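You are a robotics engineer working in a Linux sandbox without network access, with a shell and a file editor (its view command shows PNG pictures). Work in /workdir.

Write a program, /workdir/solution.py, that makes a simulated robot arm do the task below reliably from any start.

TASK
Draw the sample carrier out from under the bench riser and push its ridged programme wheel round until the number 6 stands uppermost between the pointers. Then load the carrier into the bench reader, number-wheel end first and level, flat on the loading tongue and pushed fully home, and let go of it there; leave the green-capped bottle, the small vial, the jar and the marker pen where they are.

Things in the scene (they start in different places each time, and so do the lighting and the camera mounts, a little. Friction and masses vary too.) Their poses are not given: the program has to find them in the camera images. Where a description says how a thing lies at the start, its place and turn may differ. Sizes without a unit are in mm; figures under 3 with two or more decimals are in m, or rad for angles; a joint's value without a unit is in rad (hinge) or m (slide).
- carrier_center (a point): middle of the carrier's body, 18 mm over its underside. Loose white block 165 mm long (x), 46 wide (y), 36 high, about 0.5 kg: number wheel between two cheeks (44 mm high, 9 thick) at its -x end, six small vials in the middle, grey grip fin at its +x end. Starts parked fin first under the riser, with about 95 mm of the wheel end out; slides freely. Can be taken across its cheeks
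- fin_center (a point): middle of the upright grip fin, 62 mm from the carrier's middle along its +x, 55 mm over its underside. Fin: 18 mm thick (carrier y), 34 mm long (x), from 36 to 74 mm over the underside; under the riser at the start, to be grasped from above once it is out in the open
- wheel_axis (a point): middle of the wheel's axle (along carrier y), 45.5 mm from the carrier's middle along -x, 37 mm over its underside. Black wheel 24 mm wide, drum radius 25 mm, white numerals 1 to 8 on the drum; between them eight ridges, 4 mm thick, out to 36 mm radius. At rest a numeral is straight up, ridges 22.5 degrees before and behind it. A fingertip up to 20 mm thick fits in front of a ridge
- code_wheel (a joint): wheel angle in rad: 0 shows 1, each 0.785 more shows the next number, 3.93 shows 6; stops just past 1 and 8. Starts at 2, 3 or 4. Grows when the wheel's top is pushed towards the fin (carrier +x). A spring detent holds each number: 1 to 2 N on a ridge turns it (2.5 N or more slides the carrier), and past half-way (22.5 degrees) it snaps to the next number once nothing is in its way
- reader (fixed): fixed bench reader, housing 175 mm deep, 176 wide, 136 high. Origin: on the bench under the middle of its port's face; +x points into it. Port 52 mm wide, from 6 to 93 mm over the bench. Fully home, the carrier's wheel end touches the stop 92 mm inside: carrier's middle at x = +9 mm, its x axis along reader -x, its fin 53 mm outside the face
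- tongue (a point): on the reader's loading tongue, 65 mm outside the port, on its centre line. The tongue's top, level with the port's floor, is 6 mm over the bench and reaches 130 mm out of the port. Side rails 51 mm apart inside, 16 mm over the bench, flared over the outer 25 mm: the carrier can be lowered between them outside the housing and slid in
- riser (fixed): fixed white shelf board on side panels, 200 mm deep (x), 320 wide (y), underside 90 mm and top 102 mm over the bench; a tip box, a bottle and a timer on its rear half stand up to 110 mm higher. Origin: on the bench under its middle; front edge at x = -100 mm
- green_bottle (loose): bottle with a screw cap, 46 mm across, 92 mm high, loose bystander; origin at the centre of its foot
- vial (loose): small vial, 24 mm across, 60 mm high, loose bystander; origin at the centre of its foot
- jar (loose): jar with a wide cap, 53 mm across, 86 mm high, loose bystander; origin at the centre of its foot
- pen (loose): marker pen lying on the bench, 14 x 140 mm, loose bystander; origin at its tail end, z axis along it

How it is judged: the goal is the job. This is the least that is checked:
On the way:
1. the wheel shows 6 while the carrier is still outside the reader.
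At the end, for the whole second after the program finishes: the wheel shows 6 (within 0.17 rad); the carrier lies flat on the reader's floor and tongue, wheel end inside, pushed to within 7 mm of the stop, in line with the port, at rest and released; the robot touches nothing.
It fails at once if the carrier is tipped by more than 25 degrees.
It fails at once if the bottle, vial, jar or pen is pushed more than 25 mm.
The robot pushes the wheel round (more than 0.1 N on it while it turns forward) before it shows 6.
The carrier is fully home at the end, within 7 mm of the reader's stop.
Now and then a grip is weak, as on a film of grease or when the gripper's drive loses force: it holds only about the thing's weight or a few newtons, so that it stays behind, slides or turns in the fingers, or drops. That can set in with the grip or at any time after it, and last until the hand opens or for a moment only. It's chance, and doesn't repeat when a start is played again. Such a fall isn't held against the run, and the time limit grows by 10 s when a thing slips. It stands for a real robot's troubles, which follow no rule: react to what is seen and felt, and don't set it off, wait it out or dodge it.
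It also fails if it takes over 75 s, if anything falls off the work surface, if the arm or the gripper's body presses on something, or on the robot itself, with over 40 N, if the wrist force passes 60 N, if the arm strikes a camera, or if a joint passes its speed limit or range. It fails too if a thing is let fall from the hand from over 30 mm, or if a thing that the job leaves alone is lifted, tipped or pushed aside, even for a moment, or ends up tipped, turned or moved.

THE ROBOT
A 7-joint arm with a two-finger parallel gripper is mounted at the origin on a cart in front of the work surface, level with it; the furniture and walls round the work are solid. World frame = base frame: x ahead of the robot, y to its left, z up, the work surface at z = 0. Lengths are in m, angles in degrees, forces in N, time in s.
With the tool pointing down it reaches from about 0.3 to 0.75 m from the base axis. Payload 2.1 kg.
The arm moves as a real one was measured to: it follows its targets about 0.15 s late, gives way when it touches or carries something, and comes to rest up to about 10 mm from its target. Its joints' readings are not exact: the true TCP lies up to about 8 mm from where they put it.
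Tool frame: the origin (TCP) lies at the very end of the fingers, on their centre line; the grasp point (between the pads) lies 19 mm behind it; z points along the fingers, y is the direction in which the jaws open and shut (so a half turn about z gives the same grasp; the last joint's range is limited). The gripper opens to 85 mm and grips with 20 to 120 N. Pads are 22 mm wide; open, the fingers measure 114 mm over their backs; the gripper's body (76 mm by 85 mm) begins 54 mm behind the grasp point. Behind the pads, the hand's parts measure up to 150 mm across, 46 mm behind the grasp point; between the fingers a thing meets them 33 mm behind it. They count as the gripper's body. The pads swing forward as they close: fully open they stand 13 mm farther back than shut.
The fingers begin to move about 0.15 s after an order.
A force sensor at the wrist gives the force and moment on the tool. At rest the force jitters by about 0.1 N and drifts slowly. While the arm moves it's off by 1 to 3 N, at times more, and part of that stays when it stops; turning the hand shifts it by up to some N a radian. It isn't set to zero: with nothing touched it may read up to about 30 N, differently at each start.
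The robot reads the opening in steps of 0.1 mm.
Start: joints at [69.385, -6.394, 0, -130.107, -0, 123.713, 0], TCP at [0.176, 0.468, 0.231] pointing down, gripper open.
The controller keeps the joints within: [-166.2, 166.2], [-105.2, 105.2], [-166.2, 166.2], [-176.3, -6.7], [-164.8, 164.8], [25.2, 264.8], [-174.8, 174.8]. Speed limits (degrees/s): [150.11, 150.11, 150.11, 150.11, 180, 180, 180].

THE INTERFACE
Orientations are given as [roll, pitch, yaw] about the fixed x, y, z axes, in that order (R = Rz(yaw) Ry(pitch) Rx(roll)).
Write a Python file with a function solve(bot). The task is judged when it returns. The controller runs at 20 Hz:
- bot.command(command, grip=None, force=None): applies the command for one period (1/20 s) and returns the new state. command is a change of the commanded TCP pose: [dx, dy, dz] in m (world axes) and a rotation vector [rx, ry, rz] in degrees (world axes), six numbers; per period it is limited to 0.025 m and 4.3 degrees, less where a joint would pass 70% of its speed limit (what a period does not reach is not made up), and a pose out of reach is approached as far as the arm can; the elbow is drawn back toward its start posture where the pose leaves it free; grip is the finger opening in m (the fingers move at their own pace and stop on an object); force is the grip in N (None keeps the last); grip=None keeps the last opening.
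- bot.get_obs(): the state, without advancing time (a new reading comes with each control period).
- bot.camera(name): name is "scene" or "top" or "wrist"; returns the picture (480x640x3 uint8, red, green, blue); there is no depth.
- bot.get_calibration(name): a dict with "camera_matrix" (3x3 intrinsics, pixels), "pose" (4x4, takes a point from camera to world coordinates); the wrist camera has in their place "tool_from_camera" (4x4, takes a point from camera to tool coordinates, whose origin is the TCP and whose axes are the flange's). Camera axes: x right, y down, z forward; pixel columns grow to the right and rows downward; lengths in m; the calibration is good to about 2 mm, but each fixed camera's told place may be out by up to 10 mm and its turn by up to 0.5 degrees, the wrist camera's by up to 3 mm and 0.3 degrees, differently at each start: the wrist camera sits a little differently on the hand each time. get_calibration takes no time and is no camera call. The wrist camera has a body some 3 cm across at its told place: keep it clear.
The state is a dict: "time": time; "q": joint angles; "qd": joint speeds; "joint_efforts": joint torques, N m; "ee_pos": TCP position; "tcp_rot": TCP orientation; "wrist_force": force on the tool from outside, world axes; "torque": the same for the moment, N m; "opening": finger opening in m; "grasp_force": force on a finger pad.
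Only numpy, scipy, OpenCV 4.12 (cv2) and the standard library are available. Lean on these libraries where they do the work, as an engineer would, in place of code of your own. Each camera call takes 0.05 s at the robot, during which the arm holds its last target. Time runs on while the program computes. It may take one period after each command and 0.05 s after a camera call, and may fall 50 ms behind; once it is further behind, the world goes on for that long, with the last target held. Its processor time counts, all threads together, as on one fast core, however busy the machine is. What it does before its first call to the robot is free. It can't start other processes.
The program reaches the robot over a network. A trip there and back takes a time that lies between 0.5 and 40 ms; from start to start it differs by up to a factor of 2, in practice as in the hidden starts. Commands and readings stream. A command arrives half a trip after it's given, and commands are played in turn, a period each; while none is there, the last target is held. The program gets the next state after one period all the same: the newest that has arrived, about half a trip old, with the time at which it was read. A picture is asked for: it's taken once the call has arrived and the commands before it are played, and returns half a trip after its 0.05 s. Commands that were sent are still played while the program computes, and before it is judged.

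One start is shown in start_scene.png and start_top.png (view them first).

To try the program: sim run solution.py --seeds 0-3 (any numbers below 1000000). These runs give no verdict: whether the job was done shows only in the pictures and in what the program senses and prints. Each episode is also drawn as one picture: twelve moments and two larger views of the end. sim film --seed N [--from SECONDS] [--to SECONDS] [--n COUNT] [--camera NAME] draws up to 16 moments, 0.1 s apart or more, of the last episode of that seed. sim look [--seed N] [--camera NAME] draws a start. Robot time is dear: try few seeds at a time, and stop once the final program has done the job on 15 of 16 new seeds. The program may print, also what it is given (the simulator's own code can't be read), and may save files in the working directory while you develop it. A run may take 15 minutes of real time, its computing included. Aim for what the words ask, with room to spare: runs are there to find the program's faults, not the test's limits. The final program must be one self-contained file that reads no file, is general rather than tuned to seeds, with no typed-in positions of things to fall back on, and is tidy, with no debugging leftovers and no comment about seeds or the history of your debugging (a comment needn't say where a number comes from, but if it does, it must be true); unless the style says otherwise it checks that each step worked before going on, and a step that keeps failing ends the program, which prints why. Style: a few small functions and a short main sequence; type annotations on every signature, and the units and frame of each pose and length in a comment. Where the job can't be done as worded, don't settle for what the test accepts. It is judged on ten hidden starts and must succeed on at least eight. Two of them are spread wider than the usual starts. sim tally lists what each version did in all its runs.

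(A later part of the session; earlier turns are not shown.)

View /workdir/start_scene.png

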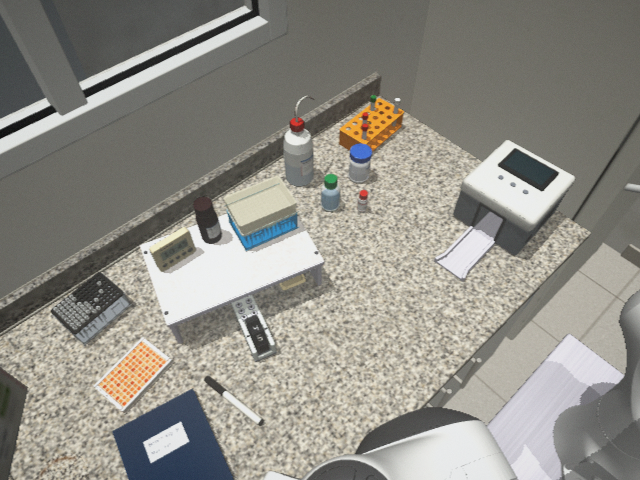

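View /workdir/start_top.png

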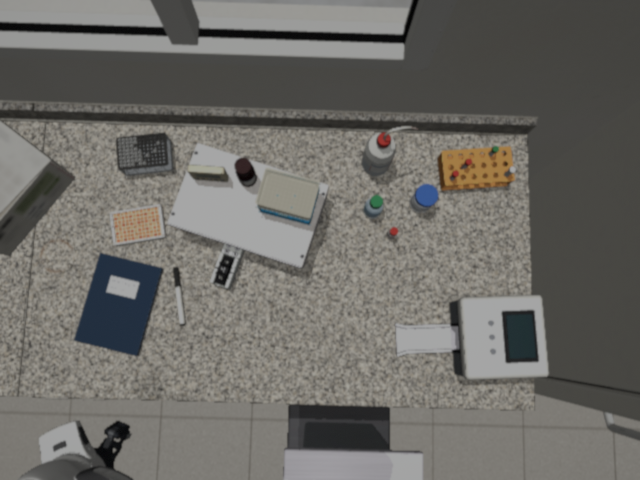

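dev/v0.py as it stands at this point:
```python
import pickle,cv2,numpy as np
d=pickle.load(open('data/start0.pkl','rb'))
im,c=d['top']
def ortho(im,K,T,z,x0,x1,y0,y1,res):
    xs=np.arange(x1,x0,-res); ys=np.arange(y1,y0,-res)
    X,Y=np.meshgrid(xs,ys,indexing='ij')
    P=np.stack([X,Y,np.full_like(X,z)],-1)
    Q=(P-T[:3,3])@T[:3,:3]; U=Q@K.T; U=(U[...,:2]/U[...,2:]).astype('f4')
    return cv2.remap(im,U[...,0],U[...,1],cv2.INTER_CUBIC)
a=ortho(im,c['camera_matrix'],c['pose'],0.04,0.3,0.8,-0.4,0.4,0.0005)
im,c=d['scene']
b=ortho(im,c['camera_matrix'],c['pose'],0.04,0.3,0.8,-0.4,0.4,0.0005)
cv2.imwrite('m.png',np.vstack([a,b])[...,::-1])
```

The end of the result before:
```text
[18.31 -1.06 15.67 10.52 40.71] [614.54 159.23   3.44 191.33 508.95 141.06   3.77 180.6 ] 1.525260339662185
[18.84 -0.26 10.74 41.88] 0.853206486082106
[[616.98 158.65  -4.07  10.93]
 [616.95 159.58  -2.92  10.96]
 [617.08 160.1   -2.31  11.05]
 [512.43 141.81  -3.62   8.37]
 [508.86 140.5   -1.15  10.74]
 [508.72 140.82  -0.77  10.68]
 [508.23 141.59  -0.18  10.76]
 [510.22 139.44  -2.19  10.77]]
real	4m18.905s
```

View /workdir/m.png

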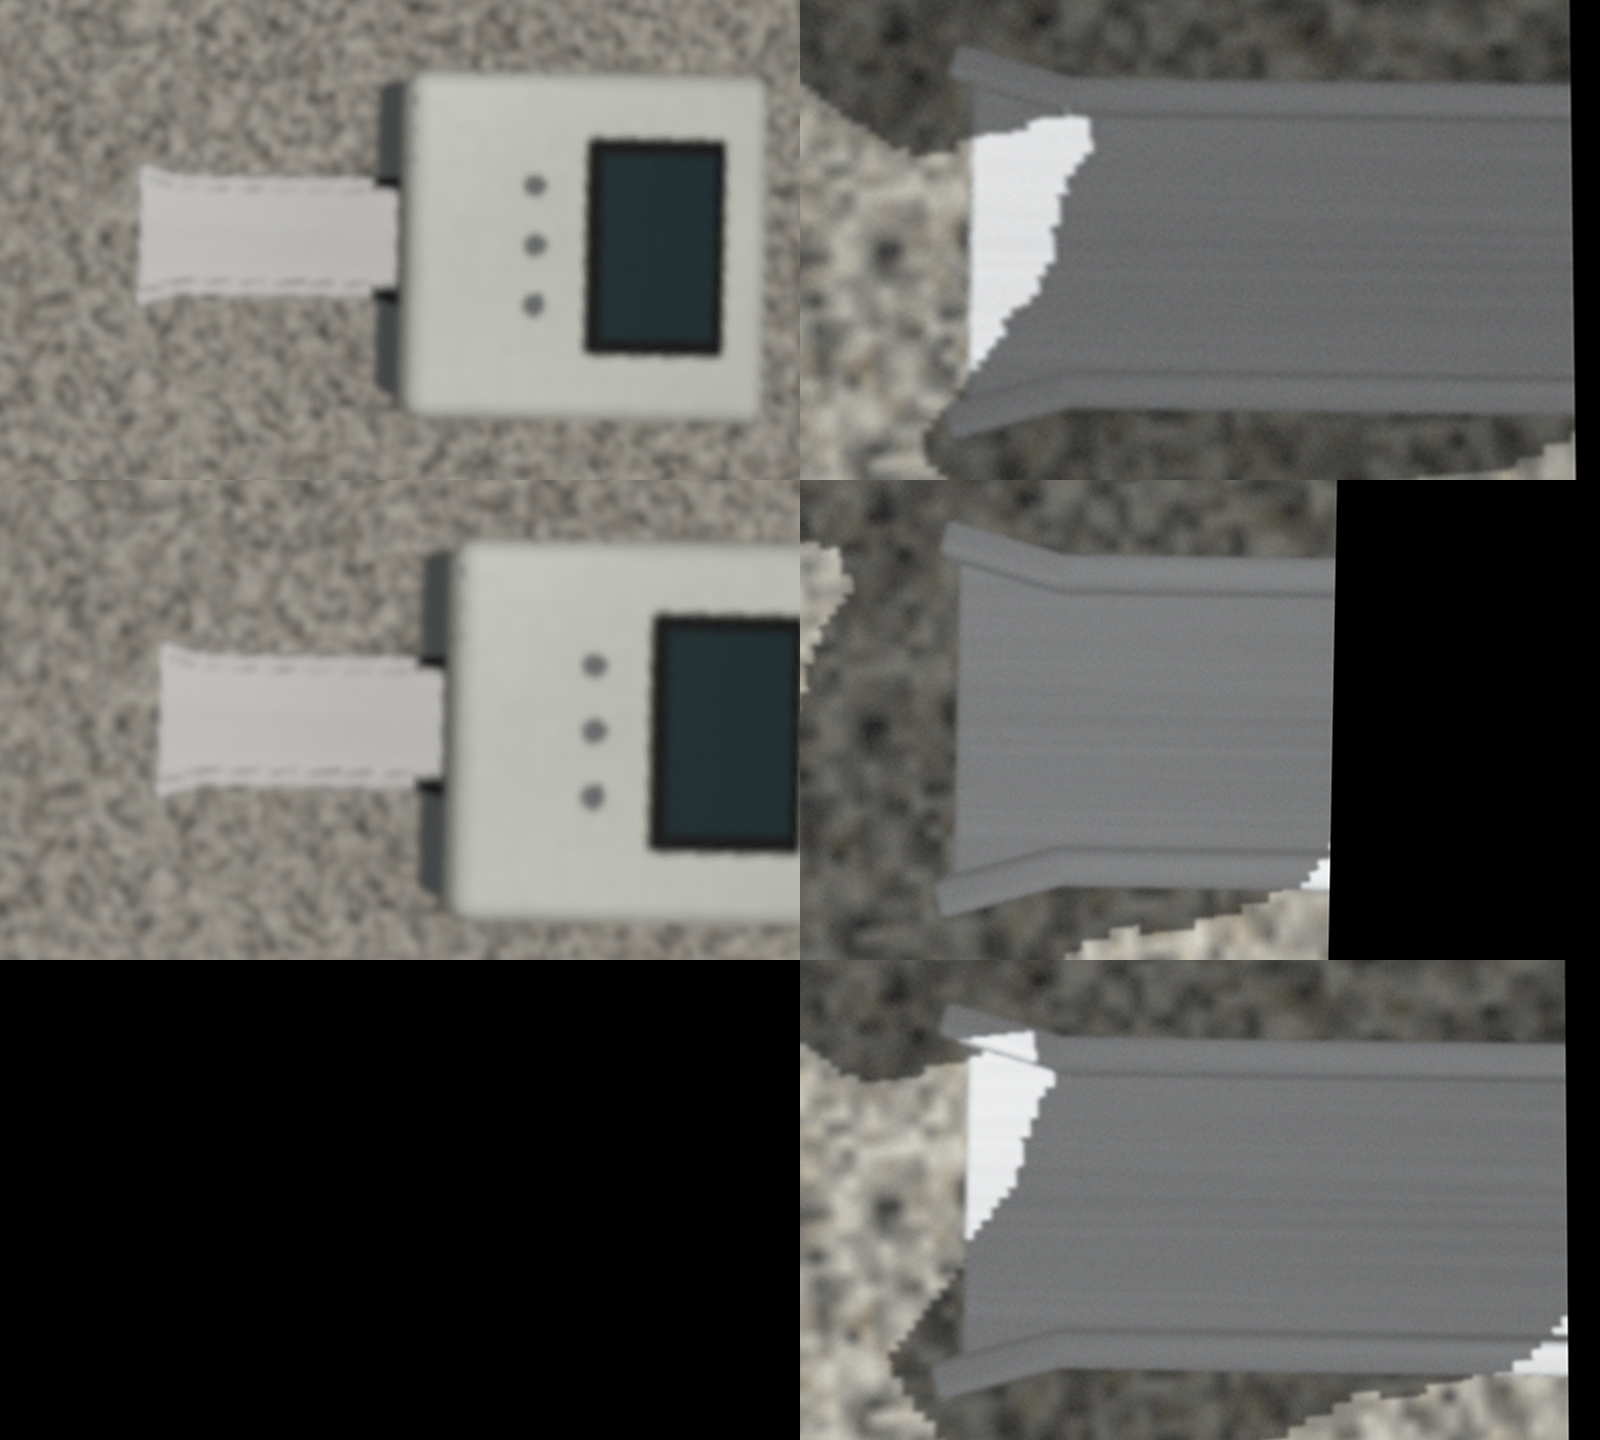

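```bash
cd /workdir; cat > dev/v4.py <<'E'
exec(open('dev/v3.py').read().split('# common')[0])
obs=[o for n,o in enumerate(obs) if n!=3]
def r(v): return np.concatenate([(proj(T,K,v[4+4*n:8+4*n],marks(np.r_[v[0],v[1],16,v[2],v[3]]))-b).ravel() for n,(T,K,b,k) in enumerate(obs)])
s=least_squares(r,np.r_[19,0,11,39,np.concatenate([x0[o[3]] for o in obs])],x_scale='jac');print(s.x[:4],s.fun.std());print(s.x[4:].reshape(-1,4)*[1e3,1e3,1e3,57.3]);print(s.fun.reshape(len(obs),-1))
def r(v): return np.concatenate([(proj(T,K,v[5+4*k:9+4*k],marks(v[:5]))-b).ravel() for T,K,b,k in obs])
s=least_squares(r,np.r_[g0,x0[0],x0[1]],x_scale=np.r_[np.ones(5),np.ones(8)*1e-3]);print(s.x[:5],s.x[5:]*1e3,s.fun.std());print(s.fun.reshape(len(obs),-1))
# free 6dof per view
def p6(K,x,M,k1):
    Q=Rot.from_rotvec(x[3:]).apply(M)+x[:3];u=Q[:,:2]/Q[:,2:];u=u*(1+k1*(u**2).sum(1,keepdims=True));return u*K[0,0]+K[:2,2]
ini=[]
for T,K,b,k in obs:
    ok,rv,tv=cv2.solvePnP(marks(g0),b,K,None,flags=cv2.SOLVEPNP_SQPNP);ini+=[*tv.ravel(),*rv.ravel()]
for fk in (0,1):
  def r(v): return np.concatenate([(p6(K,v[5+6*n:11+6*n],marks(np.r_[v[0],v[1],16,v[2],v[3]]),v[4]*fk)-b).ravel() for n,(T,K,b,k) in enumerate(obs)])
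  s=least_squares(r,np.r_[19,0,11,39,0,ini],x_scale='jac');print(s.x[:5],s.fun.std())
  for (T,K,b,k),x in zip(obs,s.x[5:].reshape(-1,6)): print((T[:3,:3]@x[:3]+T[:3,3])*1e3,(Rot.from_matrix(T[:3,:3])*Rot.from_rotvec(x[3:])).as_euler('xyz',degrees=True))
E
python3 dev/v4.py
```

```text
[18.86 -0.12 10.73 39.11] 0.19097315873004722
[[615.77 158.46   0.57  10.89]
 [615.34 159.33   1.9   10.91]
 [615.01 159.78   2.67  11.  ]
 [508.97 140.5    0.43  10.69]
 [508.84 140.84   0.91  10.62]
 [508.41 141.62   1.49  10.71]
 [510.   139.42   0.74  10.73]]
[[-0.05  0.15 -0.14 -0.08 -0.05 -0.08  0.1  -0.11  0.1   0.17  0.15 -0.14 -0.03  0.17 -0.07 -0.08]
 [-0.37  0.18  0.17 -0.28  0.1   0.11 -0.09 -0.26  0.06  0.1   0.07  0.01 -0.01  0.13  0.08  0.04]
 [-0.01  0.28 -0.19 -0.34  0.09  0.1  -0.09  0.4   0.11  0.14 -0.05 -0.2   0.09  0.01  0.07 -0.4 ]
 [ 0.06 -0.01 -0.03  0.11 -0.16  0.02  0.03 -0.37  0.08  0.13 -0.07  0.11  0.06 -0.02  0.03  0.02]
 [-0.08 -0.05 -0.1  -0.18 -0.12  0.5   0.11  0.34  0.03  0.09  0.34 -0.69  0.04 -0.13 -0.19  0.12]
 [ 0.01 -0.09  0.07  0.08 -0.   -0.09 -0.12  0.13 -0.09 -0.04  0.08 -0.14 -0.01  0.23  0.07 -0.07]
 [ 0.1   0.15 -0.16  0.22 -0.06 -0.31 -0.11 -0.54 -0.06  0.71 -0.16 -0.35  0.34  0.16  0.13 -0.06]]
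[18.61 -0.66 15.81 10.6  39.02] [614.25 159.17   4.65 190.89 508.96 140.98   3.46 186.08] 1.1772712212177907
[[ 1.57 -0.02  1.29 -0.2   1.48 -0.07  1.53 -0.07  1.63  0.26  1.57 -0.03  1.49  0.32  1.35  0.09]
 [-0.42  0.15  0.1  -0.28  0.1   0.05 -0.11 -0.31  0.06  0.05  0.07 -0.03  0.01  0.09  0.08  0.02]
 [-1.16  0.58 -1.17 -0.13 -1.03  0.1  -1.13  0.35 -1.03  0.09 -1.1  -0.29 -1.06 -0.09 -1.01 -0.53]
 [ 1.02 -0.38  0.83 -0.3   0.67 -0.15  0.8  -0.55  0.88  0.01  0.68 -0.03  0.83 -0.1   0.75 -0.08]
 [-0.02 -0.23 -0.09 -0.29  0.01  0.46  0.21  0.33  0.17  0.07  0.46 -0.67  0.21 -0.13 -0.04  0.15]
 [-2.45  0.77 -2.37  0.83 -2.29  0.68 -2.38  0.85 -2.36  0.7  -2.16  0.55 -2.26  0.93 -2.15  0.58]
 [ 3.17 -0.71  3.03 -0.73  2.73 -1.24  2.74 -1.52  2.65 -0.25  2.61 -1.35  2.97 -0.82  2.82 -1.07]]
[    18.96      0.04     10.77     38.75 -21540.78] 0.1631599946512598
[616.62 158.08  -0.33] [-0.74 -0.47 10.89]
[615.46 158.91   1.93] [-0.63 -0.   10.9 ]
[616.27 159.61   1.71] [-0.54 -0.64 10.99]
[509.45 140.39  -0.14] [-0.26 -0.7  10.71]
[509.62 140.39   0.33] [-0.82 -1.04 10.68]
[508.76 141.47   1.19] [-0.28 -0.51 10.73]
[511.07 138.39  -0.39] [-1.71 -0.89 10.78]
[18.99  0.01 10.77 39.09  0.01] 0.16297334049274612
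[616.71 158.1   -0.91] [-0.73 -0.39 10.89]
[615.47 158.92   1.28] [-0.6   0.21 10.9 ]
[616.23 159.62   0.97] [-0.51 -0.31 10.99]
[509.69 140.41  -0.83] [-0.28 -0.89 10.71]
[509.83 140.43  -0.2 ] [-0.8  -1.23 10.68]
[508.9  141.5    0.72] [-0.27 -0.63 10.73]
[511.23 138.37  -0.9 ] [-1.76 -0.97 10.78]
```

```bash
cd /workdir; cat > dev/v5.py <<'E'
import pickle,cv2,numpy as np
from scipy.spatial.transform import Rotation as Rot
np.set_printoptions(precision=2,suppress=True,linewidth=220)
log,p=pickle.load(open('data/p1.pkl','rb'))
DH=[(0,333,0),(0,0,-90),(0,316,90),(82.5,0,90),(-82.5,384,-90),(0,0,90),(88,0,90)]
def fk(q):
    T=np.eye(4);ax=[];o=[]
    for (a,d,al),t in zip(DH,q):
        A=np.eye(4);R=Rot.from_euler('XZ',[al,t],degrees=True).as_matrix();A[:3,:3]=R;A[:3,3]=np.array([a,0,0])+R[:,2]*d;T=T@A;ax.append(T[:3,2]);o.append(T[:3,3])
    return T,np.array(ax),np.array(o)
o=log[100][2];T,_,_=fk(o['q']);print(T[:3,:3].T@(o['ee_pos']*1e3-T[:3,3]))
E=[];V=[];t=[]
for i in range(4,len(log)):
    o=log[i][2];c,e,_=log[i-4];T,ax,og=fk(o['q']);J=np.vstack([np.cross(ax,o['ee_pos']*1e3-og).T*np.pi/180,ax.T])
    err=np.r_[(c-o['ee_pos'])*1e3,(Rot.from_euler('xyz',e,degrees=True)*Rot.from_euler('xyz',o['tcp_rot'],degrees=True).inv()).as_rotvec(degrees=True)]
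    E.append(np.linalg.pinv(J)@err);V.append(o['qd']);t.append(o['time'])
E=np.array(E);V=np.array(V);im=np.full((1400,1800,3),255,'u1')
for j in range(7):
    y=100+200*j;cv2.line(im,(0,y),(1800,y),(0,0,0));[cv2.line(im,(0,y+s),(1800,y+s),(220,220,220)) for s in(-50,50)]
    for a,col in((E[:,j]*100,(0,0,255)),(np.tanh(V[:,j]/5)*50,(255,0,0))): cv2.polylines(im,[np.c_[np.array(t)*62,y-np.clip(a,-99,99)].astype('i4')],False,col)
cv2.imwrite('m.png',im)
E
python3 dev/v5.py
```

View /workdir/m.png

```text
[ -0.   -0.  280.4]
```

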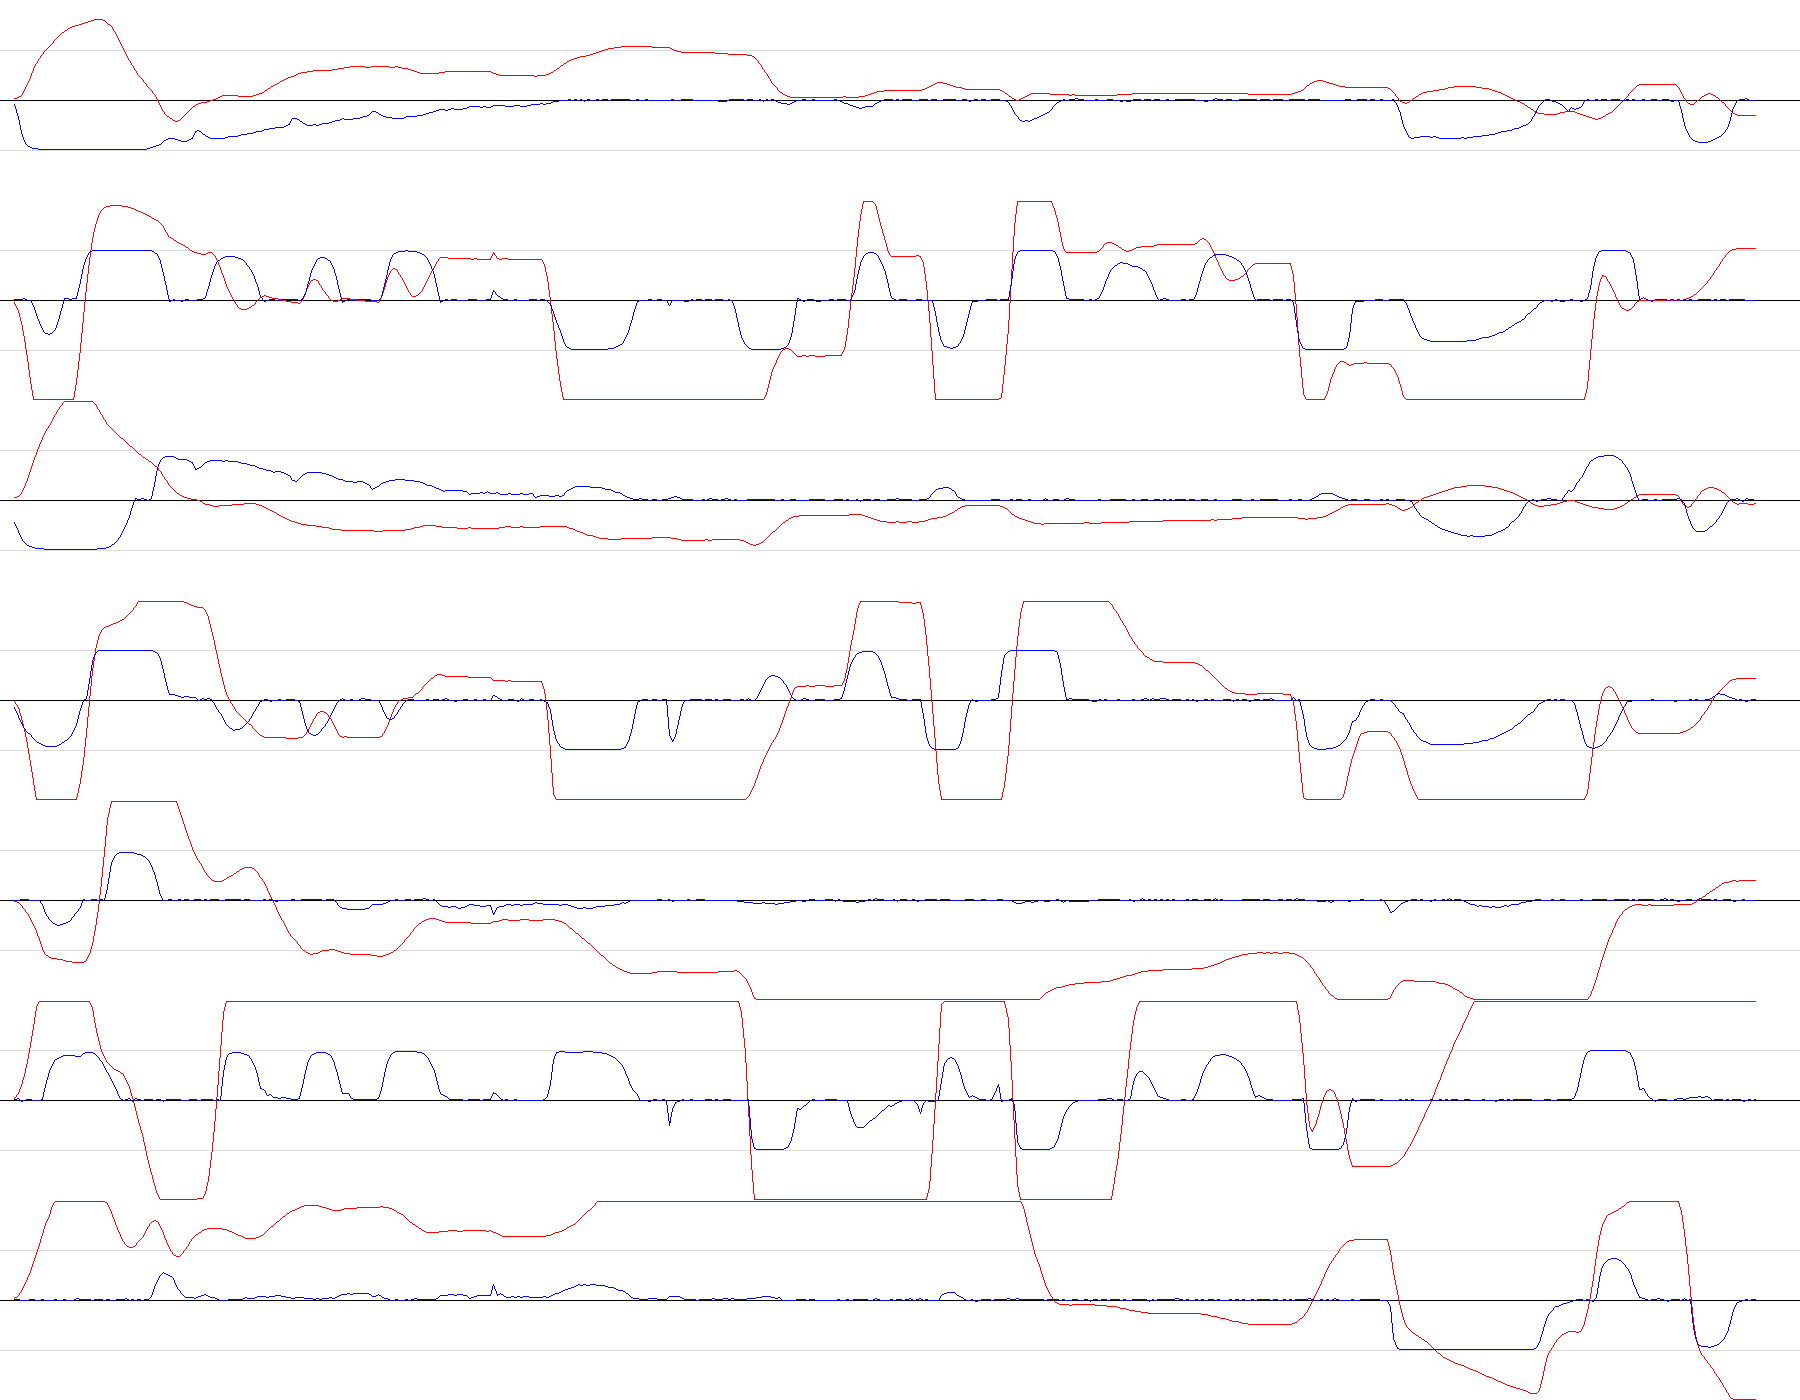

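```bash
cd /workdir; cat > dev/part1.py <<'E'
"""Draw the sample carrier out from under the riser, dial its wheel to 6 and load it into the reader.

Lengths are in mm, angles in degrees and forces in N; metres appear only in calls to the robot.
A pose is a 4x4 matrix that takes points from a thing's own frame to the world, unless a comment names
another frame. The riser's and the reader's frames are those of the task. The carrier's frame has the
task's axes, with its origin in the middle of the underside; its nose is the wheel end (-x).
"""
from collections import deque
from typing import Any, Callable, NamedTuple, Sequence

import cv2
import numpy as np
from numpy.linalg import inv, norm
from scipy.optimize import minimize
from scipy.spatial.transform import Rotation, Slerp

Array = np.ndarray
Pose = np.ndarray
Box = tuple[float, float, float, float]  # x from, x to, y from, y to

# Carrier frame, mm.
HALF_LENGTH, HALF_WIDTH = 82.5, 23.0
AXLE_X, AXLE_Z, DRUM_TOP = -45.5, 37.0, 62.0
MARKS = np.array([(AXLE_X, y, 44.3) for y in (-18.5, 18.5)]  # the two black pointers, the vials' six black dots
                 + [(x, y, 39.1) for x in (-1.0, 14.65, 30.3) for y in (-10.5, 10.5)])
# Reader frame, mm.
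FLOOR_Z, RAIL_Z, STOP_X = 6.0, 16.0, 92.0
# Riser frame, mm.
RISER_FRONT, RISER_BOX = -100.0, (-100.0, 100.0, -160.0, 160.0)

WANTED_NUMBER = 6
TRIES = 4


class Fault(Exception):
    """A step has failed for good."""


# ---------------------------------------------------------------- geometry

def frame(x: float = 0, y: float = 0, z: float = 0, yaw: float = 0, pitch: float = 0, roll: float = 0) -> Pose:
    pose = np.eye(4)
    pose[:3, :3] = Rotation.from_euler("xyz", [roll, pitch, yaw], degrees=True).as_matrix()
    pose[:3, 3] = x, y, z
    return pose


def apply(pose: Pose, points: Array) -> Array:
    return np.asarray(points) @ pose[:3, :3].T + pose[:3, 3]


def yaw_of(pose: Pose) -> float:
    return float(np.degrees(np.arctan2(pose[1, 0], pose[0, 0])))


def levelled(pose: Pose) -> Pose:
    return frame(*pose[:3, 3], yaw_of(pose))


def offset(to: Pose, start: Pose) -> Array:
    """Shift (mm) and rotation vector (degrees) from one pose to another, world axes."""
    turn = Rotation.from_matrix(to[:3, :3] @ start[:3, :3].T)
    return np.r_[to[:3, 3] - start[:3, 3], turn.as_rotvec(degrees=True)]


def shifted(pose: Pose, change: Array) -> Pose:
    """The pose moved by a change such as offset() gives."""
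    moved = frame(*(pose[:3, 3] + change[:3]))
    moved[:3, :3] = Rotation.from_rotvec(change[3:], degrees=True).as_matrix() @ pose[:3, :3]
    return moved


# ---------------------------------------------------------------- vision

class View(NamedTuple):
    image: Array   # RGB
    matrix: Array  # intrinsics, pixels
    pose: Pose     # the camera in the world


class Pattern(NamedTuple):
    """How a level face of a thing looks from above, in the thing's frame (mm)."""
    height: float
    box: Box
    cell: float
    picture: Array  # columns along x, rows along y


def pattern(height: float, box: Box, cell: float, patches: Sequence[tuple[Box, float]]) -> Pattern:
    """Paint boxes of given values, one over the other, on a ground of 1."""
    x, y = np.meshgrid(np.arange(*box[:2], cell), np.arange(*box[2:], cell))
    picture = np.ones(x.shape, np.float32)
    for (x0, x1, y0, y1), value in patches:
        inside = np.minimum(np.minimum(x - x0, x1 - x), np.minimum(y - y0, y1 - y))
        picture += np.clip(inside / cell + 0.5, 0, 1) * (value - picture)
    return Pattern(height, box, cell, picture)


# These two give brightness.
READER_TOP = pattern(136, (8, 168, -80, 80), 3, [((87, 155, -53, 53), 0)])
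WHEEL_END = pattern(48, (-86, 0, -22, 23), 2, [((-80, -10, -13, 13), 0), ((-66, -25, -4, 4), 0.25)])
# These two give roughness: the bench is speckled, the riser's board and the tongue are smooth.
RISER_TOP = pattern(102, (-130, -10, -190, 191), 4, [(RISER_BOX, 0)])
TONGUE = pattern(RAIL_Z, (-146, -15, -48, 48.5), 1,
                 [((-130, 0, -32.5, 32.5), 0)] + [((-130, -108 - 3.4 * k, -32.5 - k, 32.5 + k), 0) for k in range(1, 7)])


def log_grey(view: View, blur: float) -> Array:
    """Log of brightness (blur in pixels): in it a shadow is a constant step."""
    grey = cv2.cvtColor(view.image, cv2.COLOR_RGB2GRAY).astype(np.float32)
    return np.log(cv2.GaussianBlur(grey, (0, 0), blur) + 8)


def roughness(detail: Array) -> Array:
    """Size of fine detail, cut off at 1 so that the edges of shadows count no more than speckle."""
    return np.minimum(np.abs(detail) / np.percentile(np.abs(detail), 60), 1).astype(np.float32)


def rectify(view: View, values: Array, plane: Pose, box: Box, cell: float) -> Array:
    """Resample per-pixel values onto a box in the x-y plane of a pose, in cells of the given size (mm)."""
    grid = np.array([[cell, 0, box[0]], [0, cell, box[2]], [0, 0, 0], [0, 0, 1]])
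    size = len(np.arange(*box[:2], cell)), len(np.arange(*box[2:], cell))
    return cv2.warpPerspective(values, view.matrix @ (inv(view.pose) @ plane @ grid)[:3], size,
                               flags=cv2.INTER_LINEAR | cv2.WARP_INVERSE_MAP, borderValue=float(values[::8, ::8].mean()))


def on_plane(view: View, pixels: Array, plane: Pose) -> Array:
    """Where the rays through pixels meet the x-y plane of a pose; x and y in that pose's frame."""
    camera = inv(plane) @ view.pose
    rays = np.c_[pixels, np.ones(len(pixels))] @ (camera[:3, :3] @ inv(view.matrix)).T
    return camera[:2, 3] - rays[:, :2] * camera[2, 3] / rays[:, 2:]


def match(view: View, values: Array, shape: Pattern, pose: Pose, reach: float) -> tuple[float, Pose]:
    """Best correlation of a pattern within reach (mm) of a pose along its x and y, and the pose that gives it."""
    cells = round(reach / shape.cell)
    box = np.add(shape.box, np.array([-1, 1, -1, 1]) * cells * shape.cell)
    seen = rectify(view, values, pose @ frame(z=shape.height), tuple(box), shape.cell)
    _, score, _, place = cv2.minMaxLoc(cv2.matchTemplate(seen, shape.picture, cv2.TM_CCOEFF_NORMED))
    return score, pose @ frame(*(np.subtract(place, cells) * shape.cell))


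def search(name: str, view: View, values: Array, shape: Pattern, guess: Pose, reach: float, turns: Array,
           free_height: bool = False) -> Pose:
    """Pose of a thing, sought within reach (mm) of a guess and at the given turns from it."""
    _, rough = max((match(view, values, shape, guess @ frame(yaw=turn), reach) for turn in turns), key=lambda m: m[0])

    def moved(change: Array) -> Pose:
        return rough @ frame(change[0], change[1], change[3] if free_height else 0, change[2])

    count = 3 + free_height
    best = minimize(lambda change: -match(view, values, shape, moved(change), 0)[0], np.zeros(count), method="Nelder-Mead",
                    options={"initial_simplex": np.diag([2, 2, 1, 5, 0])[:count + 1, :count], "xatol": 0.1, "fatol": 1e-3})
    if -best.fun < 0.45:
        raise Fault(f"the {name} is not to be seen (match {-best.fun:.2f})")
    return moved(best.x)


def find_caps(view: View) -> Array:
    """Discs (world x, y, radius) that cover the vial, the bottle and the jar, told by their coloured caps."""
    hue, saturation, value = cv2.split(cv2.cvtColor(view.image, cv2.COLOR_RGB2HSV))
    discs = []
    for cap_hue, height, radius in ((0, 58, 12), (72, 88, 23), (112, 82, 27)):  # red, green, blue
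        mask = (np.abs((hue.astype(int) - cap_hue + 90) % 180 - 90) < 12) & (saturation > 100) & (value > 45)
        _, _, stats, centres = cv2.connectedComponentsWithStats(mask.astype(np.uint8))
        caps = centres[(stats[:, cv2.CC_STAT_AREA] > 12) & (stats[:, cv2.CC_STAT_AREA] < 900)]
        discs += [(x, y, radius) for x, y in on_plane(view, caps, frame(z=height))]
    return np.reshape(discs, (-1, 3))


def survey(view: View) -> tuple[Pose, Pose, Pose]:
    """Rough poses of riser, carrier and reader from the top camera, sought over all that the arm can reach."""
    bright = log_grey(view, 0.6)
    rough = cv2.GaussianBlur(roughness(bright - log_grey(view, 1.6)), (0, 0), 1.2)
    riser = search("riser", view, rough, RISER_TOP, frame(650), 400, np.arange(-48, 49, 4))
    carrier = search("carrier", view, bright, WHEEL_END, riser @ frame(RISER_FRONT - 12), 90, np.arange(-20, 21, 4))
    reader = search("reader", view, bright, READER_TOP, frame(500, yaw=-90), 400, np.arange(-45, 46, 5))
    return riser, carrier, reader


def find_tongue(view: View, guess: Pose) -> Pose:
    """Pose of the reader from a wrist picture in which the tongue runs up and down."""
    rough = roughness(cv2.Sobel(log_grey(view, 1.0), cv2.CV_32F, 0, 1))
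    return search("tongue", view, cv2.GaussianBlur(rough, (0, 0), 1.0), TONGUE, guess, 35, np.arange(-5, 6), True)


def black_spots(view: View) -> Array:
    """Pixel centres of the small black spots that lie on a lighter ground."""
    bright = log_grey(view, 0.7)
    depth = cv2.morphologyEx(bright, cv2.MORPH_BLACKHAT, np.ones((17, 17), np.uint8))
    mask = (depth > 0.6) & (bright < cv2.erode(bright, np.ones((11, 11), np.uint8)) + 0.55)
    _, _, stats, centres = cv2.connectedComponentsWithStats(mask.astype(np.uint8))
    width, height, area = stats[:, 2:].T
    return centres[(area >= 10) & (area < 300) & (area > 0.6 * width * height)]


def pair_marks(spots: Array) -> tuple[Array, Array]:
    """Indices of the marks, and of the spots (x, y in a guessed carrier frame, mm) that they fall on.

    Each way of laying two marks on two spots is tried; points are complex numbers here."""
    marks, spots = MARKS[:, :2] @ [1, 1j], spots @ [1, 1j]
    first, second = np.triu_indices(len(marks), 1)
    turn = (spots[None, None, :] - spots[None, :, None]) / (marks[second] - marks[first])[:, None, None]
    pair, spot, _ = chosen = np.nonzero((np.abs(np.abs(turn) - 1) < 0.15) & (np.abs(np.angle(turn)) < 0.7))
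    if not len(pair):
        return pair, spot
    laid = spots[spot, None] + turn[chosen][:, None] * (marks - marks[first[pair], None])
    gaps = np.abs(laid[:, :, None] - spots)
    best = gaps[np.minimum(gaps.min(axis=2), 3).sum(axis=1).argmin()]
    found = np.flatnonzero(best.min(axis=1) < 3)
    return found, best.argmin(axis=1)[found]


def find_carrier(view: View, guess: Pose) -> Pose | None:
    """Pose of the carrier from its black marks in a wrist picture; None if fewer than six of them fit."""
    pixels = black_spots(view)
    spots = on_plane(view, pixels, guess @ frame(z=MARKS[:, 2].mean()))
    near = np.argsort(np.abs(spots[:, 1]))[:40]
    marks, paired = pair_marks(spots[near])
    points, pixels = MARKS[marks], pixels[near][paired]
    start = inv(view.pose) @ guess
    while len(points) >= 6:
        _, turn, place = cv2.solvePnP(points, pixels, view.matrix, None, cv2.Rodrigues(start[:3, :3])[0],
                                      start[:3, 3:].copy(), True)
        misses = norm(cv2.projectPoints(points, turn, place, view.matrix, None)[0][:, 0] - pixels, axis=1)
        if misses.max() < 0.9:
            return view.pose @ shifted(np.eye(4), np.r_[place.ravel(), np.degrees(turn.ravel())])
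        points, pixels = np.delete(points, misses.argmax(), 0), np.delete(pixels, misses.argmax(), 0)
    return None
E
cat > dev/t1.py <<'E'
exec(open('dev/part1.py').read())
import pickle,time
np.set_printoptions(precision=1,suppress=True,linewidth=200)
def mm(T): T=T.copy();T[:3,3]*=1e3;return T
def ps(T): return np.r_[T[:3,3],Rotation.from_matrix(T[:3,:3]).as_euler('xyz',degrees=True)]
c=pickle.load(open('data/start0.pkl','rb'))['top'][1]
log,p=pickle.load(open('data/p1.pkl','rb'))
w=[View(im,k['camera_matrix'],frame(*o['ee_pos']*1e3,*o['tcp_rot'][::-1])@mm(k['tool_from_camera'])) for n,im,k,o in p if n=='wrist']
for i,v in enumerate(w[:14]):
    t=time.process_time();r=find_carrier(v,frame(610 if i<5 else 500,150,0,8));print(i,len(black_spots(v)),None if r is None else ps(r),round(time.process_time()-t,3))
for v in w[14:]:
    t=time.process_time();print(ps(find_tongue(v,frame(480,-120,0,-84))),time.process_time()-t)
_m=minimize;sc=[]
def minimize(*a,**k):
    r=_m(*a,**k);sc.append(-r.fun);return r
res={}
for s in range(130):
    im=cv2.imread(f'pics/look_{s+1+(s>5)}.png')[...,::-1].copy();v=View(im,c['camera_matrix'],mm(c['pose']));sc.clear();t=time.process_time()
    try: ri,ca,re=survey(v)
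    except Fault as e: print(s,e);continue
    caps=find_caps(v);res[s]=(ri,ca,re,caps)
    print(s,np.round(sc,2).tolist(),ps(ri)[[0,1,5]],ps(inv(ri)@ca)[[0,1,5]],ps(re)[[0,1,5]],len(caps),round(time.process_time()-t,2))
pickle.dump(res,open('data/survey.pkl','wb'))
E
OMP_NUM_THREADS=1 OPENBLAS_NUM_THREADS=1 python3 dev/t1.py
```

```text
0 31 [614.3 157.7   6.2  -0.9  -0.2  10.8] 0.016
1 32 [613.3 158.6   6.8  -0.7   0.2  10.8] 0.012
2 30 [614.1 159.3   5.7  -0.5  -0.4  11. ] 0.012
3 16 None 0.01
4 18 None 0.01
5 17 None 0.01
6 12 None 0.01
7 31 [510.3 140.3   4.6  -0.6  -0.6  10.8] 0.012
8 36 None 0.011
9 15 None 0.01
10 31 [509.1 140.1   4.8  -0.8   0.3  10.6] 0.012
11 33 [509.6 140.5   4.8  -0.9  -0.6  10.7] 0.012
12 27 [508.6 141.3   4.7  -0.7   0.3  10.7] 0.012
13 40 [510.5 138.9   4.6  -1.   -0.9  10.7] 0.013
[ 483.9 -137.     2.8    0.     0.   -82.9] 0.06467341900000007
[ 482.3 -132.5   -2.3    0.     0.   -83.4] 0.06880589299999995
[ 483.7 -135.4    0.8    0.     0.   -82.9] 0.061335796999999914
0 [0.84, 0.9, 0.99] [728.5 169.1   8.2] [-116.4    7.2    3. ] [ 482.  -126.2  -82.9] 7 0.14
1 [0.8, 0.89, 0.99] [727.  264.3  -2.6] [-119.3  -14.4    0.4] [ 481.7 -186.1  -91. ] 7 0.14
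2 [0.8, 0.88, 0.99] [687.4 172.8   5.7] [-120.6  -12.9   -1.4] [467.4 -95.7 -80.6] 7 0.14
3 [0.83, 0.88, 0.99] [726.7 228.1  13.7] [-119.8   -4.9    3.1] [521.  -78.5 -82.5] 7 0.14
4 [0.84, 0.91, 0.99] [742.8 210.5  14.3] [-120.3   -0.3   -1.2] [ 491.  -132.4  -89.9] 7 0.14
5 [0.82, 0.88, 0.99] [661.5 191.9 -18.4] [-122.9    2.4   -1.3] [ 592.4 -185.8  -97.1] 7 0.14
6 [0.8, 0.91, 0.99] [681.9 145.9  -4.3] [-121.1   -1.9   -2. ] [ 582.1 -197.2  -94.5] 7 0.14
7 [0.86, 0.9, 0.99] [659.2 111.  -24.8] [-118.2   -9.1    3.4] [ 505.2 -174.5  -98.5] 7 0.15
8 [0.85, 0.89, 0.99] [740.  246.9  -2. ] [-116.9  -14.5   -0. ] [ 522.6 -149.6  -94.9] 10 0.14
9 [0.75, 0.52, 0.99] [1049.1  404.3   -0.3] [-150.8   61.2    5.4] [512.8 -46.9 -90.2] 7 0.15
10 [0.82, 0.91, 0.99] [717.2 309.2   9.5] [-118.6  -11.6   -0.6] [ 567.6 -127.3  -78.6] 7 0.14
11 [0.75, 0.68, 0.99] [1031.5  409.3   -0.7] [-204.    33.1    8.8] [ 490.2 -152.7  -86.6] 7 0.16
12 [0.81, 0.89, 0.99] [721.8 261.   -5.7] [-113.7    1.3   -0.4] [463.6 -41.2 -87.5] 7 0.14
13 [0.82, 0.93, 0.98] [762.1 187.5  11.4] [-124.6    8.    -2.8] [ 622.9 -191.   -97.9] 9 0.14
14 [0.84, 0.91, 0.99] [735.5 265.8  -4.2] [-120.5   -4.     3.6] [594.  -92.4 -85.1] 9 0.14
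15 [0.84, 0.93, 0.97] [704.2 197.7 -23.1] [-118.7  -23.1    0.2] [ 453.9 -191.7  -88.3] 7 0.14
16 [0.78, 0.89, 0.99] [722.3 259.5   0.3] [-117.9    5.2   -0.1] [567.4 -39.7 -80. ] 7 0.14
17 [0.79, 0.9, 0.99] [633.1 262.2  27.4] [-118.7  -12.5    2.3] [ 510.2 -147.5  -79.5] 10 0.14
18 [0.79, 0.89, 0.99] [674.5 179.5  -1.3] [-112.9  -13.     2.8] [ 465.1 -125.6  -80.8] 7 0.13
19 [0.81, 0.92, 0.99] [702.8 190.7 -19.4] [-116.9    5.7    4.4] [ 435.3 -146.1  -90.9] 10 0.14
20 [0.8, 0.87, 0.98] [666.7 133.9   2.3] [-120.    12.5    0.5] [ 475.6 -114.3  -85.9] 6 0.14
21 [0.75, 0.9, 0.99] [694.7 161.5 -21.2] [-122.5   15.7    0.6] [ 449.2 -121.8  -88.5] 8 0.13
22 [0.83, 0.89, 0.99] [747.3 172.9  -6.5] [-122.4    4.7   -0.7] [440.4 -73.7 -97.9] 10 0.15
23 [0.75, 0.89, 0.99] [774.9 160.5   1.5] [-114.    21.     3.1] [498.3 -94.7 -97.8] 13 0.14
24 [0.79, 0.9, 0.98] [725.6 148.1 -11.5] [-117.7  -21.8    3. ] [ 533.  -184.5  -95.2] 12 0.13
25 [0.75, 0.55, 0.98] [1050.1    9.5   -1.6] [-97.7 -48.   -3.6] [ 439.5 -113.   -94.5] 7 0.14
26 [0.82, 0.91, 0.99] [699.5 144.4 -25.4] [-117.2   -1.     2.8] [477.2 -98.8 -82.8] 9 0.14
27 [0.79, 0.89, 0.99] [714.9 231.5  -1. ] [-118.8    7.2    4. ] [ 541.7 -127.6  -86.3] 7 0.14
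28 [0.78, 0.9, 0.99] [758.3 292.2   9.9] [-120.9   -6.5   -1.8] [490.7 -82.1 -95.8] 7 0.15
29 [0.83, 0.9, 0.99] [764.6 151.9   0.5] [-120.6   15.3   -0.7] [ 436.6 -119.7  -91.6] 8 0.14
30 [0.81, 0.9, 0.99] [772.3 226.7  12.2] [-124.9   20.4    0.9] [495.6 -98.3 -91. ] 8 0.14
31 [0.75, 0.59, 0.99] [1047.3  -54.9   -0.4] [-189.   -97.6    9.3] [ 485.1 -135.3  -86.5] 7 0.14
32 [0.85, 0.9, 0.99] [707.3 219.   -6. ] [-123.9    8.7    0.8] [ 572.3 -151.8  -80.4] 9 0.14
33 [0.76, 0.88, 0.99] [636.3 117.5 -28.3] [-113.6    5.4    4.2] [ 402.3 -184.7  -85.6] 7 0.13
34 [0.82, 0.93, 0.99] [698.5 261.8   3.6] [-119.     1.8    4.2] [ 498.5 -138.5  -83.3] 6 0.14
35 [0.83, 0.92, 0.99] [688.  220.9 -30.9] [-123.4   -5.8    0.2] [ 395.4 -190.7  -98.4] 6 0.14
36 [0.79, 0.91, 0.99] [645.2 157.4 -14.5] [-123.8  -15.7    2.3] [ 468.5 -208.3  -84.9] 9 0.15
37 [0.84, 0.89, 0.99] [679.9 269.8  -6.7] [-116.4   -5.6    2. ] [ 498.5 -164.5  -95.5] 7 0.15
38 [0.85, 0.92, 0.98] [646.7 157.7 -21.7] [-121.2    1.     4.8] [ 401.2 -207.1  -82.5] 6 0.14
39 [0.83, 0.9, 0.99] [703.9 212.4  -2.4] [-115.1  -26.3    2.4] [ 497.9 -174.5  -98.2] 9 0.14
40 [0.84, 0.91, 0.99] [647.7 133.2 -27.8] [-123.2   -7.9   -2. ] [ 437.7 -133.1 -100.3] 6 0.14
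41 [0.82, 0.91, 0.98] [727.8 152.2   0.7] [-119.9   -6.8    1.5] [ 502.  -203.9  -93.2] 8 0.14
42 [0.76, 0.91, 0.99] [684.4 131.6 -26.4] [-124.6    7.6    2.6] [ 486.2 -138.2  -88.4] 7 0.14
43 [0.83, 0.89, 0.99] [661.4 207.9  -7.3] [-119.1  -24.5   -1.1] [468.5 -76.5 -80.4] 7 0.14
44 the carrier is not to be seen (match 0.42)
45 [0.76, 0.67, 0.99] [1028.2  367.5    0.6] [-205.1   90.8    8. ] [ 464.8 -156.6  -93.3] 7 0.15
46 [0.84, 0.91, 0.98] [808.5 158.8   1.3] [-117.   -23.     3.1] [557.  -99.1 -83. ] 7 0.15
47 [0.85, 0.9, 0.98] [715.5 218.3  12.6] [-117.5   -1.6    2.1] [461.1 -80.3 -85.6] 7 0.15
48 the carrier is not to be seen (match 0.42)
49 [0.82, 0.93, 0.99] [676.9 173.3 -18.8] [-116.4    4.8   -0.3] [ 420.8 -156.9  -93.5] 9 0.15
50 [0.83, 0.86, 0.99] [698.  233.1 -22.3] [-122.1    2.5    0.4] [ 566.5 -116.4  -98.3] 8 0.14
51 [0.85, 0.91, 0.99] [790.1 180.9  -7. ] [-119.7   -9.9    0.1] [ 518.3 -114.1  -93.4] 7 0.14
52 [0.82, 0.88, 0.99] [751.2 244.6 -16. ] [-114.2  -16.9    1.2] [588.8 -46.6 -84.2] 8 0.15
53 [0.78, 0.88, 0.99] [712.  166.  -25.3] [-117.2   -5.2    2.1] [ 563.2 -184.5  -92.6] 7 0.16
54 [0.8, 0.91, 0.99] [676.7 158.4   5.1] [-123.7    7.8   -1.7] [451.3 -37.1 -97.3] 6 0.14
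55 [0.78, 0.89, 0.99] [788.5 266.3  -3.4] [-123.3    1.5    4. ] [ 644.6 -143.3  -98.1] 10 0.14
56 [0.75, 0.59, 0.99] [1038.3  110.9    1.4] [-182.1  104.3   10.7] [ 425.8 -186.   -97.6] 7 0.15
57 [0.83, 0.9, 0.99] [650.5 205.6  23.3] [-118.4  -14.9   -1.4] [ 559.2 -177.3  -88.7] 7 0.15
58 [0.82, 0.92, 0.99] [659.7 293.2   3.9] [-113.1   -6.9   -1.4] [ 493.  -122.7  -81.4] 6 0.15
59 [0.83, 0.89, 0.99] [675.1 210.3 -10.7] [-122.5  -24.8    4.4] [ 534.4 -154.   -96.7] 7 0.14
60 [0.77, 0.89, 0.99] [737.1 238.9  15.4] [-121.9  -27.3   -1.5] [555.  -81.7 -84.2] 7 0.14
61 [0.85, 0.91, 0.99] [698.  235.9  -0.8] [-122.4  -16.7    3.8] [586.5 -86.2 -98.5] 11 0.13
62 [0.85, 0.9, 0.99] [715.3 279.3  22.6] [-120.8  -21.7    0.9] [ 504.  -180.9  -82. ] 9 0.13
63 [0.77, 0.9, 0.98] [698.6 231.9   2.3] [-124.6   26.9    2.3] [499.2 -85.2 -90.3] 8 0.15
64 [0.82, 0.89, 0.99] [708.5 219.6   8.5] [-116.9  -27.1    1.9] [ 538.5 -201.7  -86.2] 7 0.15
65 [0.83, 0.88, 0.99] [645.3 249.    7.7] [-111.1   10.    -1.5] [461.5 -55.9 -80.4] 7 0.14
66 [0.82, 0.89, 0.99] [700.1 160.  -23.2] [-117.5    1.9    0.9] [441.5 -28.4 -97.2] 7 0.14
67 [0.76, 0.88, 0.99] [760.4 162.3  -3.8] [-118.2  -15.1   -0.1] [ 592.5 -143.5  -84.2] 10 0.14
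68 [0.75, 0.56, 0.99] [1014.2 -138.3   -1.2] [-182.9  -23.8    5.7] [ 415.1 -158.8 -100.8] 6 0.15
69 [0.8, 0.92, 0.99] [649.  228.5 -22.9] [-115.6    2.5    2.7] [ 545.5 -169.6  -82.5] 7 0.15
70 [0.82, 0.89, 0.99] [689.8 230.1 -12. ] [-121.5  -28.8    1.3] [ 589.5 -167.8  -89.5] 7 0.14
71 [0.75, 0.9, 0.98] [795.5 150.4  -6.6] [-117.8    2.8    2.1] [ 433.6 -204.   -90.3] 7 0.15
72 [0.8, 0.93, 0.99] [737.  223.3  15.1] [-117.2    1.    -2.2] [551.9 -82.7 -90.6] 12 0.14
73 [0.76, 0.89, 0.99] [685.7 175.1  -8. ] [-123.1  -29.4   -0.2] [ 554.2 -169.   -90.9] 7 0.15
74 [0.85, 0.9, 0.99] [667.1 177.5  16. ] [-116.5   18.6    2.9] [491.2 -42.2 -88.4] 7 0.14
75 [0.77, 0.88, 0.99] [724.7  96.7 -19.9] [-117.7   20.2    4. ] [454.8 -74.4 -99.9] 9 0.14
76 the carrier is not to be seen (match 0.42)
77 [0.82, 0.89, 0.99] [772.9 202.   -2.3] [-112.6   -8.6    3.3] [475.4 -93.1 -80.5] 9 0.14
78 [0.84, 0.9, 0.99] [670.3 199.    7.5] [-114.7   14.6    1.3] [ 439.3 -129.8  -84.7] 7 0.14
79 [0.82, 0.93, 0.99] [775.4 167.2  -9.3] [-123.8  -10.1    0.7] [ 555.1 -166.3  -99.1] 7 0.14
80 [0.83, 0.88, 0.99] [633.4 228.4 -20.2] [-120.1    4.8    2.8] [ 579.  -139.9  -79.2] 7 0.14
81 [0.82, 0.91, 0.99] [712.9 266.6  13.4] [-115.   -10.1    2.1] [638.2 -75.1 -95.7] 7 0.14
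82 [0.79, 0.88, 0.99] [690.4 232.   16.5] [-117.8   23.5    1.8] [472.7 -67.3 -90.2] 7 0.14
83 [0.81, 0.91, 0.99] [693.9 178.6  13.7] [-121.1   -6.5    1.6] [ 493.7 -216.9  -84.7] 6 0.15
84 [0.84, 0.93, 0.98] [658.2 172.3   1.9] [-116.8    3.     2.2] [ 513.1 -143.9  -99.4] 11 0.15
85 [0.8, 0.92, 0.99] [718.6 226.5 -14. ] [-117.4   -7.8    4.3] [ 498.5 -120.6  -87.4] 9 0.14
86 [0.75, 0.53, 0.99] [1068.3  342.1   -1.8] [-213.   -38.   -12.7] [ 453.  -204.   -83.7] 6 0.15
87 [0.75, 0.53, 0.99] [1050.1   18.9   -0.4] [-98.7 -43.2  -3.5] [ 428.1 -161.1  -81.1] 9 0.14
88 [0.79, 0.89, 0.99] [726.3 283.5  11.5] [-117.4    5.6    2. ] [428.9 -95.8 -89.2] 7 0.15
89 [0.79, 0.89, 0.99] [707.1  64.9 -15.5] [-118.9   -0.2    3.1] [449.7 -73.6 -81.7] 9 0.16
90 [0.79, 0.88, 0.99] [661.6 206.6   1.3] [-117.    -4.9    1.4] [ 549.8 -125.8  -95.8] 6 0.15
91 [0.86, 0.91, 0.99] [718.1 222.9  -7.1] [-115.4  -22.3    2.3] [ 527.3 -166.1  -83.9] 10 0.15
92 [0.82, 0.9, 0.99] [748.4 170.7 -30.5] [-121.8  -10.3    4. ] [ 569.2 -140.3  -84.2] 10 0.14
93 [0.81, 0.91, 0.99] [706.  235.3   7.7] [-117.4  -27.1    1.2] [ 564.2 -170.9  -89.2] 8 0.13
94 [0.76, 0.88, 0.99] [669.2 257.   19.8] [-123.     5.4    4.3] [ 655.2 -122.  -100. ] 8 0.13
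95 [0.87, 0.9, 0.99] [690.8 179.5   4.1] [-121.     8.4   -1.7] [481.9 -80.3 -92.9] 9 0.14
96 [0.77, 0.89, 0.99] [688.  242.7 -18.3] [-118.2  -17.7    3. ] [ 437.4 -165.4  -99.6] 6 0.14
97 [0.75, 0.59, 0.99] [1030.6  -31.4    0.1] [-97.2  12.3  -0.4] [ 629.6 -118.1  -82.9] 7 0.14
98 [0.82, 0.92, 0.99] [675.2 214.2  -7.6] [-116.2   22.3   -1. ] [ 501.6 -125.4  -93.2] 6 0.14
99 [0.83, 0.91, 0.99] [718.7 256.3   0.3] [-118.7    9.2    0.9] [463.1 -65.1 -95. ] 11 0.14
100 [0.75, 0.66, 0.99] [1041.9  184.8   -1. ] [-155.4   77.1   16.5] [506.4 -62.6 -91.8] 6 0.14
101 [0.8, 0.9, 0.99] [688.2 258.  -19.7] [-114.3  -21.1   -2.6] [434.9 -37.2 -88.9] 7 0.14
102 [0.74, 0.85, 0.99] [769.7 215.   -3.4] [-115.8  -11.4    2.3] [ 493.7 -153.1  -81.6] 8 0.15
103 [0.84, 0.9, 0.99] [664.1 232.1   6.3] [-116.2   -2.3   -0.6] [508.5 -52.7 -86.1] 7 0.14
104 [0.81, 0.9, 0.98] [676.6 171.4   4.2] [-118.4   12.5    0.2] [ 528.7 -190.7  -80.8] 7 0.14
105 [0.83, 0.89, 0.99] [691.7 209.9  12.3] [-122.1  -10.     0.8] [ 541.4 -168.9  -93.2] 7 0.14
106 [0.84, 0.89, 0.97] [773.9 233.1   6.3] [-118.3  -25.1    2.6] [529.4 -81.5 -85.1] 7 0.14
107 [0.76, 0.89, 0.99] [783.1 160.5   2.5] [-117.1  -24.4   -0.4] [ 573.  -144.4  -83.6] 10 0.14
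108 [0.84, 0.89, 0.99] [760.4 256.4  -8.2] [-121.4   -1.3    0.5] [ 427.3 -177.7  -98.9] 7 0.14
109 [0.84, 0.9, 0.99] [701.  258.6 -22.1] [-119.2  -21.5    1.1] [ 613.9 -204.8  -87.1] 7 0.15
110 the carrier is not to be seen (match 0.36)
111 [0.75, 0.61, 0.99] [1046.8 -188.6    1.6] [-207.6    8.5    4.5] [ 605.1 -189.9  -86.9] 9 0.15
112 [0.81, 0.89, 0.99] [733.7 236.8  13. ] [-116.8  -24.4    1.2] [ 560.5 -140.9  -87. ] 11 0.14
113 [0.82, 0.92, 0.99] [751.7 245.   -3.2] [-116.5    6.5    3.4] [557.3 -52.1 -91.6] 9 0.14
114 [0.82, 0.89, 0.99] [719.1  60.5  -7.9] [-118.6   -3.4    1.3] [ 458.7 -159.9  -89.4] 8 0.14
115 [0.82, 0.91, 0.99] [761.3 238.8  10.9] [-116.9  -28.1    2. ] [466.3 -89.4 -94. ] 10 0.14
116 [0.85, 0.93, 0.98] [696.7 263.8  -2.2] [-118.6    7.1   -2. ] [ 467.8 -121.7  -99.2] 7 0.14
117 [0.82, 0.87, 0.99] [688.8 202.3  -2.8] [-119.1   -6.1    0.4] [ 435.2 -203.1  -95.3] 7 0.14
118 [0.81, 0.9, 0.99] [692.8 246.8  17.3] [-117.    -4.7    2.5] [ 557.7 -182.8  -84. ] 12 0.15
119 [0.8, 0.88, 0.99] [765.3 172.6   7.7] [-117.8    0.6    0.9] [ 659.9 -170.7  -89.3] 9 0.14
120 [0.84, 0.89, 0.99] [682.5 160.3  15.1] [-120.8  -26.9   -0.7] [ 470.5 -119.1  -94.7] 7 0.14
121 [0.8, 0.91, 0.99] [698.  255.1  12.8] [-118.9    5.     4.6] [444.4 -93.6 -87. ] 8 0.15
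122 [0.84, 0.93, 0.99] [733.8 173.9 -19.7] [-117.    -8.5   -1.3] [ 550.1 -171.1  -85.8] 7 0.15
123 the carrier is not to be seen (match 0.37)
124 [0.8, 0.89, 0.99] [735.  207.   12.2] [-119.5  -24.3    1.2] [459.  -92.4 -98.5] 7 0.14
125 [0.81, 0.92, 0.99] [739.  229.5  15.3] [-121.1   -3.9    2.8] [ 540.1 -203.4  -91.4] 10 0.14
126 [0.84, 0.9, 0.99] [743.5 239.   13.1] [-124.6  -21.4    4.2] [ 525.7 -109.5  -97.5] 7 0.14
127 [0.84, 0.92, 0.99] [724.6 237.4  14.9] [-123.8  -12.1    1.6] [ 484.5 -214.8  -94.6] 11 0.14
128 [0.84, 0.9, 0.99] [724.2 155.9 -23. ] [-120.5   -4.8    4.1] [ 458.1 -112.9  -82.1] 7 0.14
129 [0.76, 0.88, 0.99] [675.3 248.5  19. ] [-118.4   15.8   -0.1] [ 520.  -151.3 -100.7] 16 0.14
```

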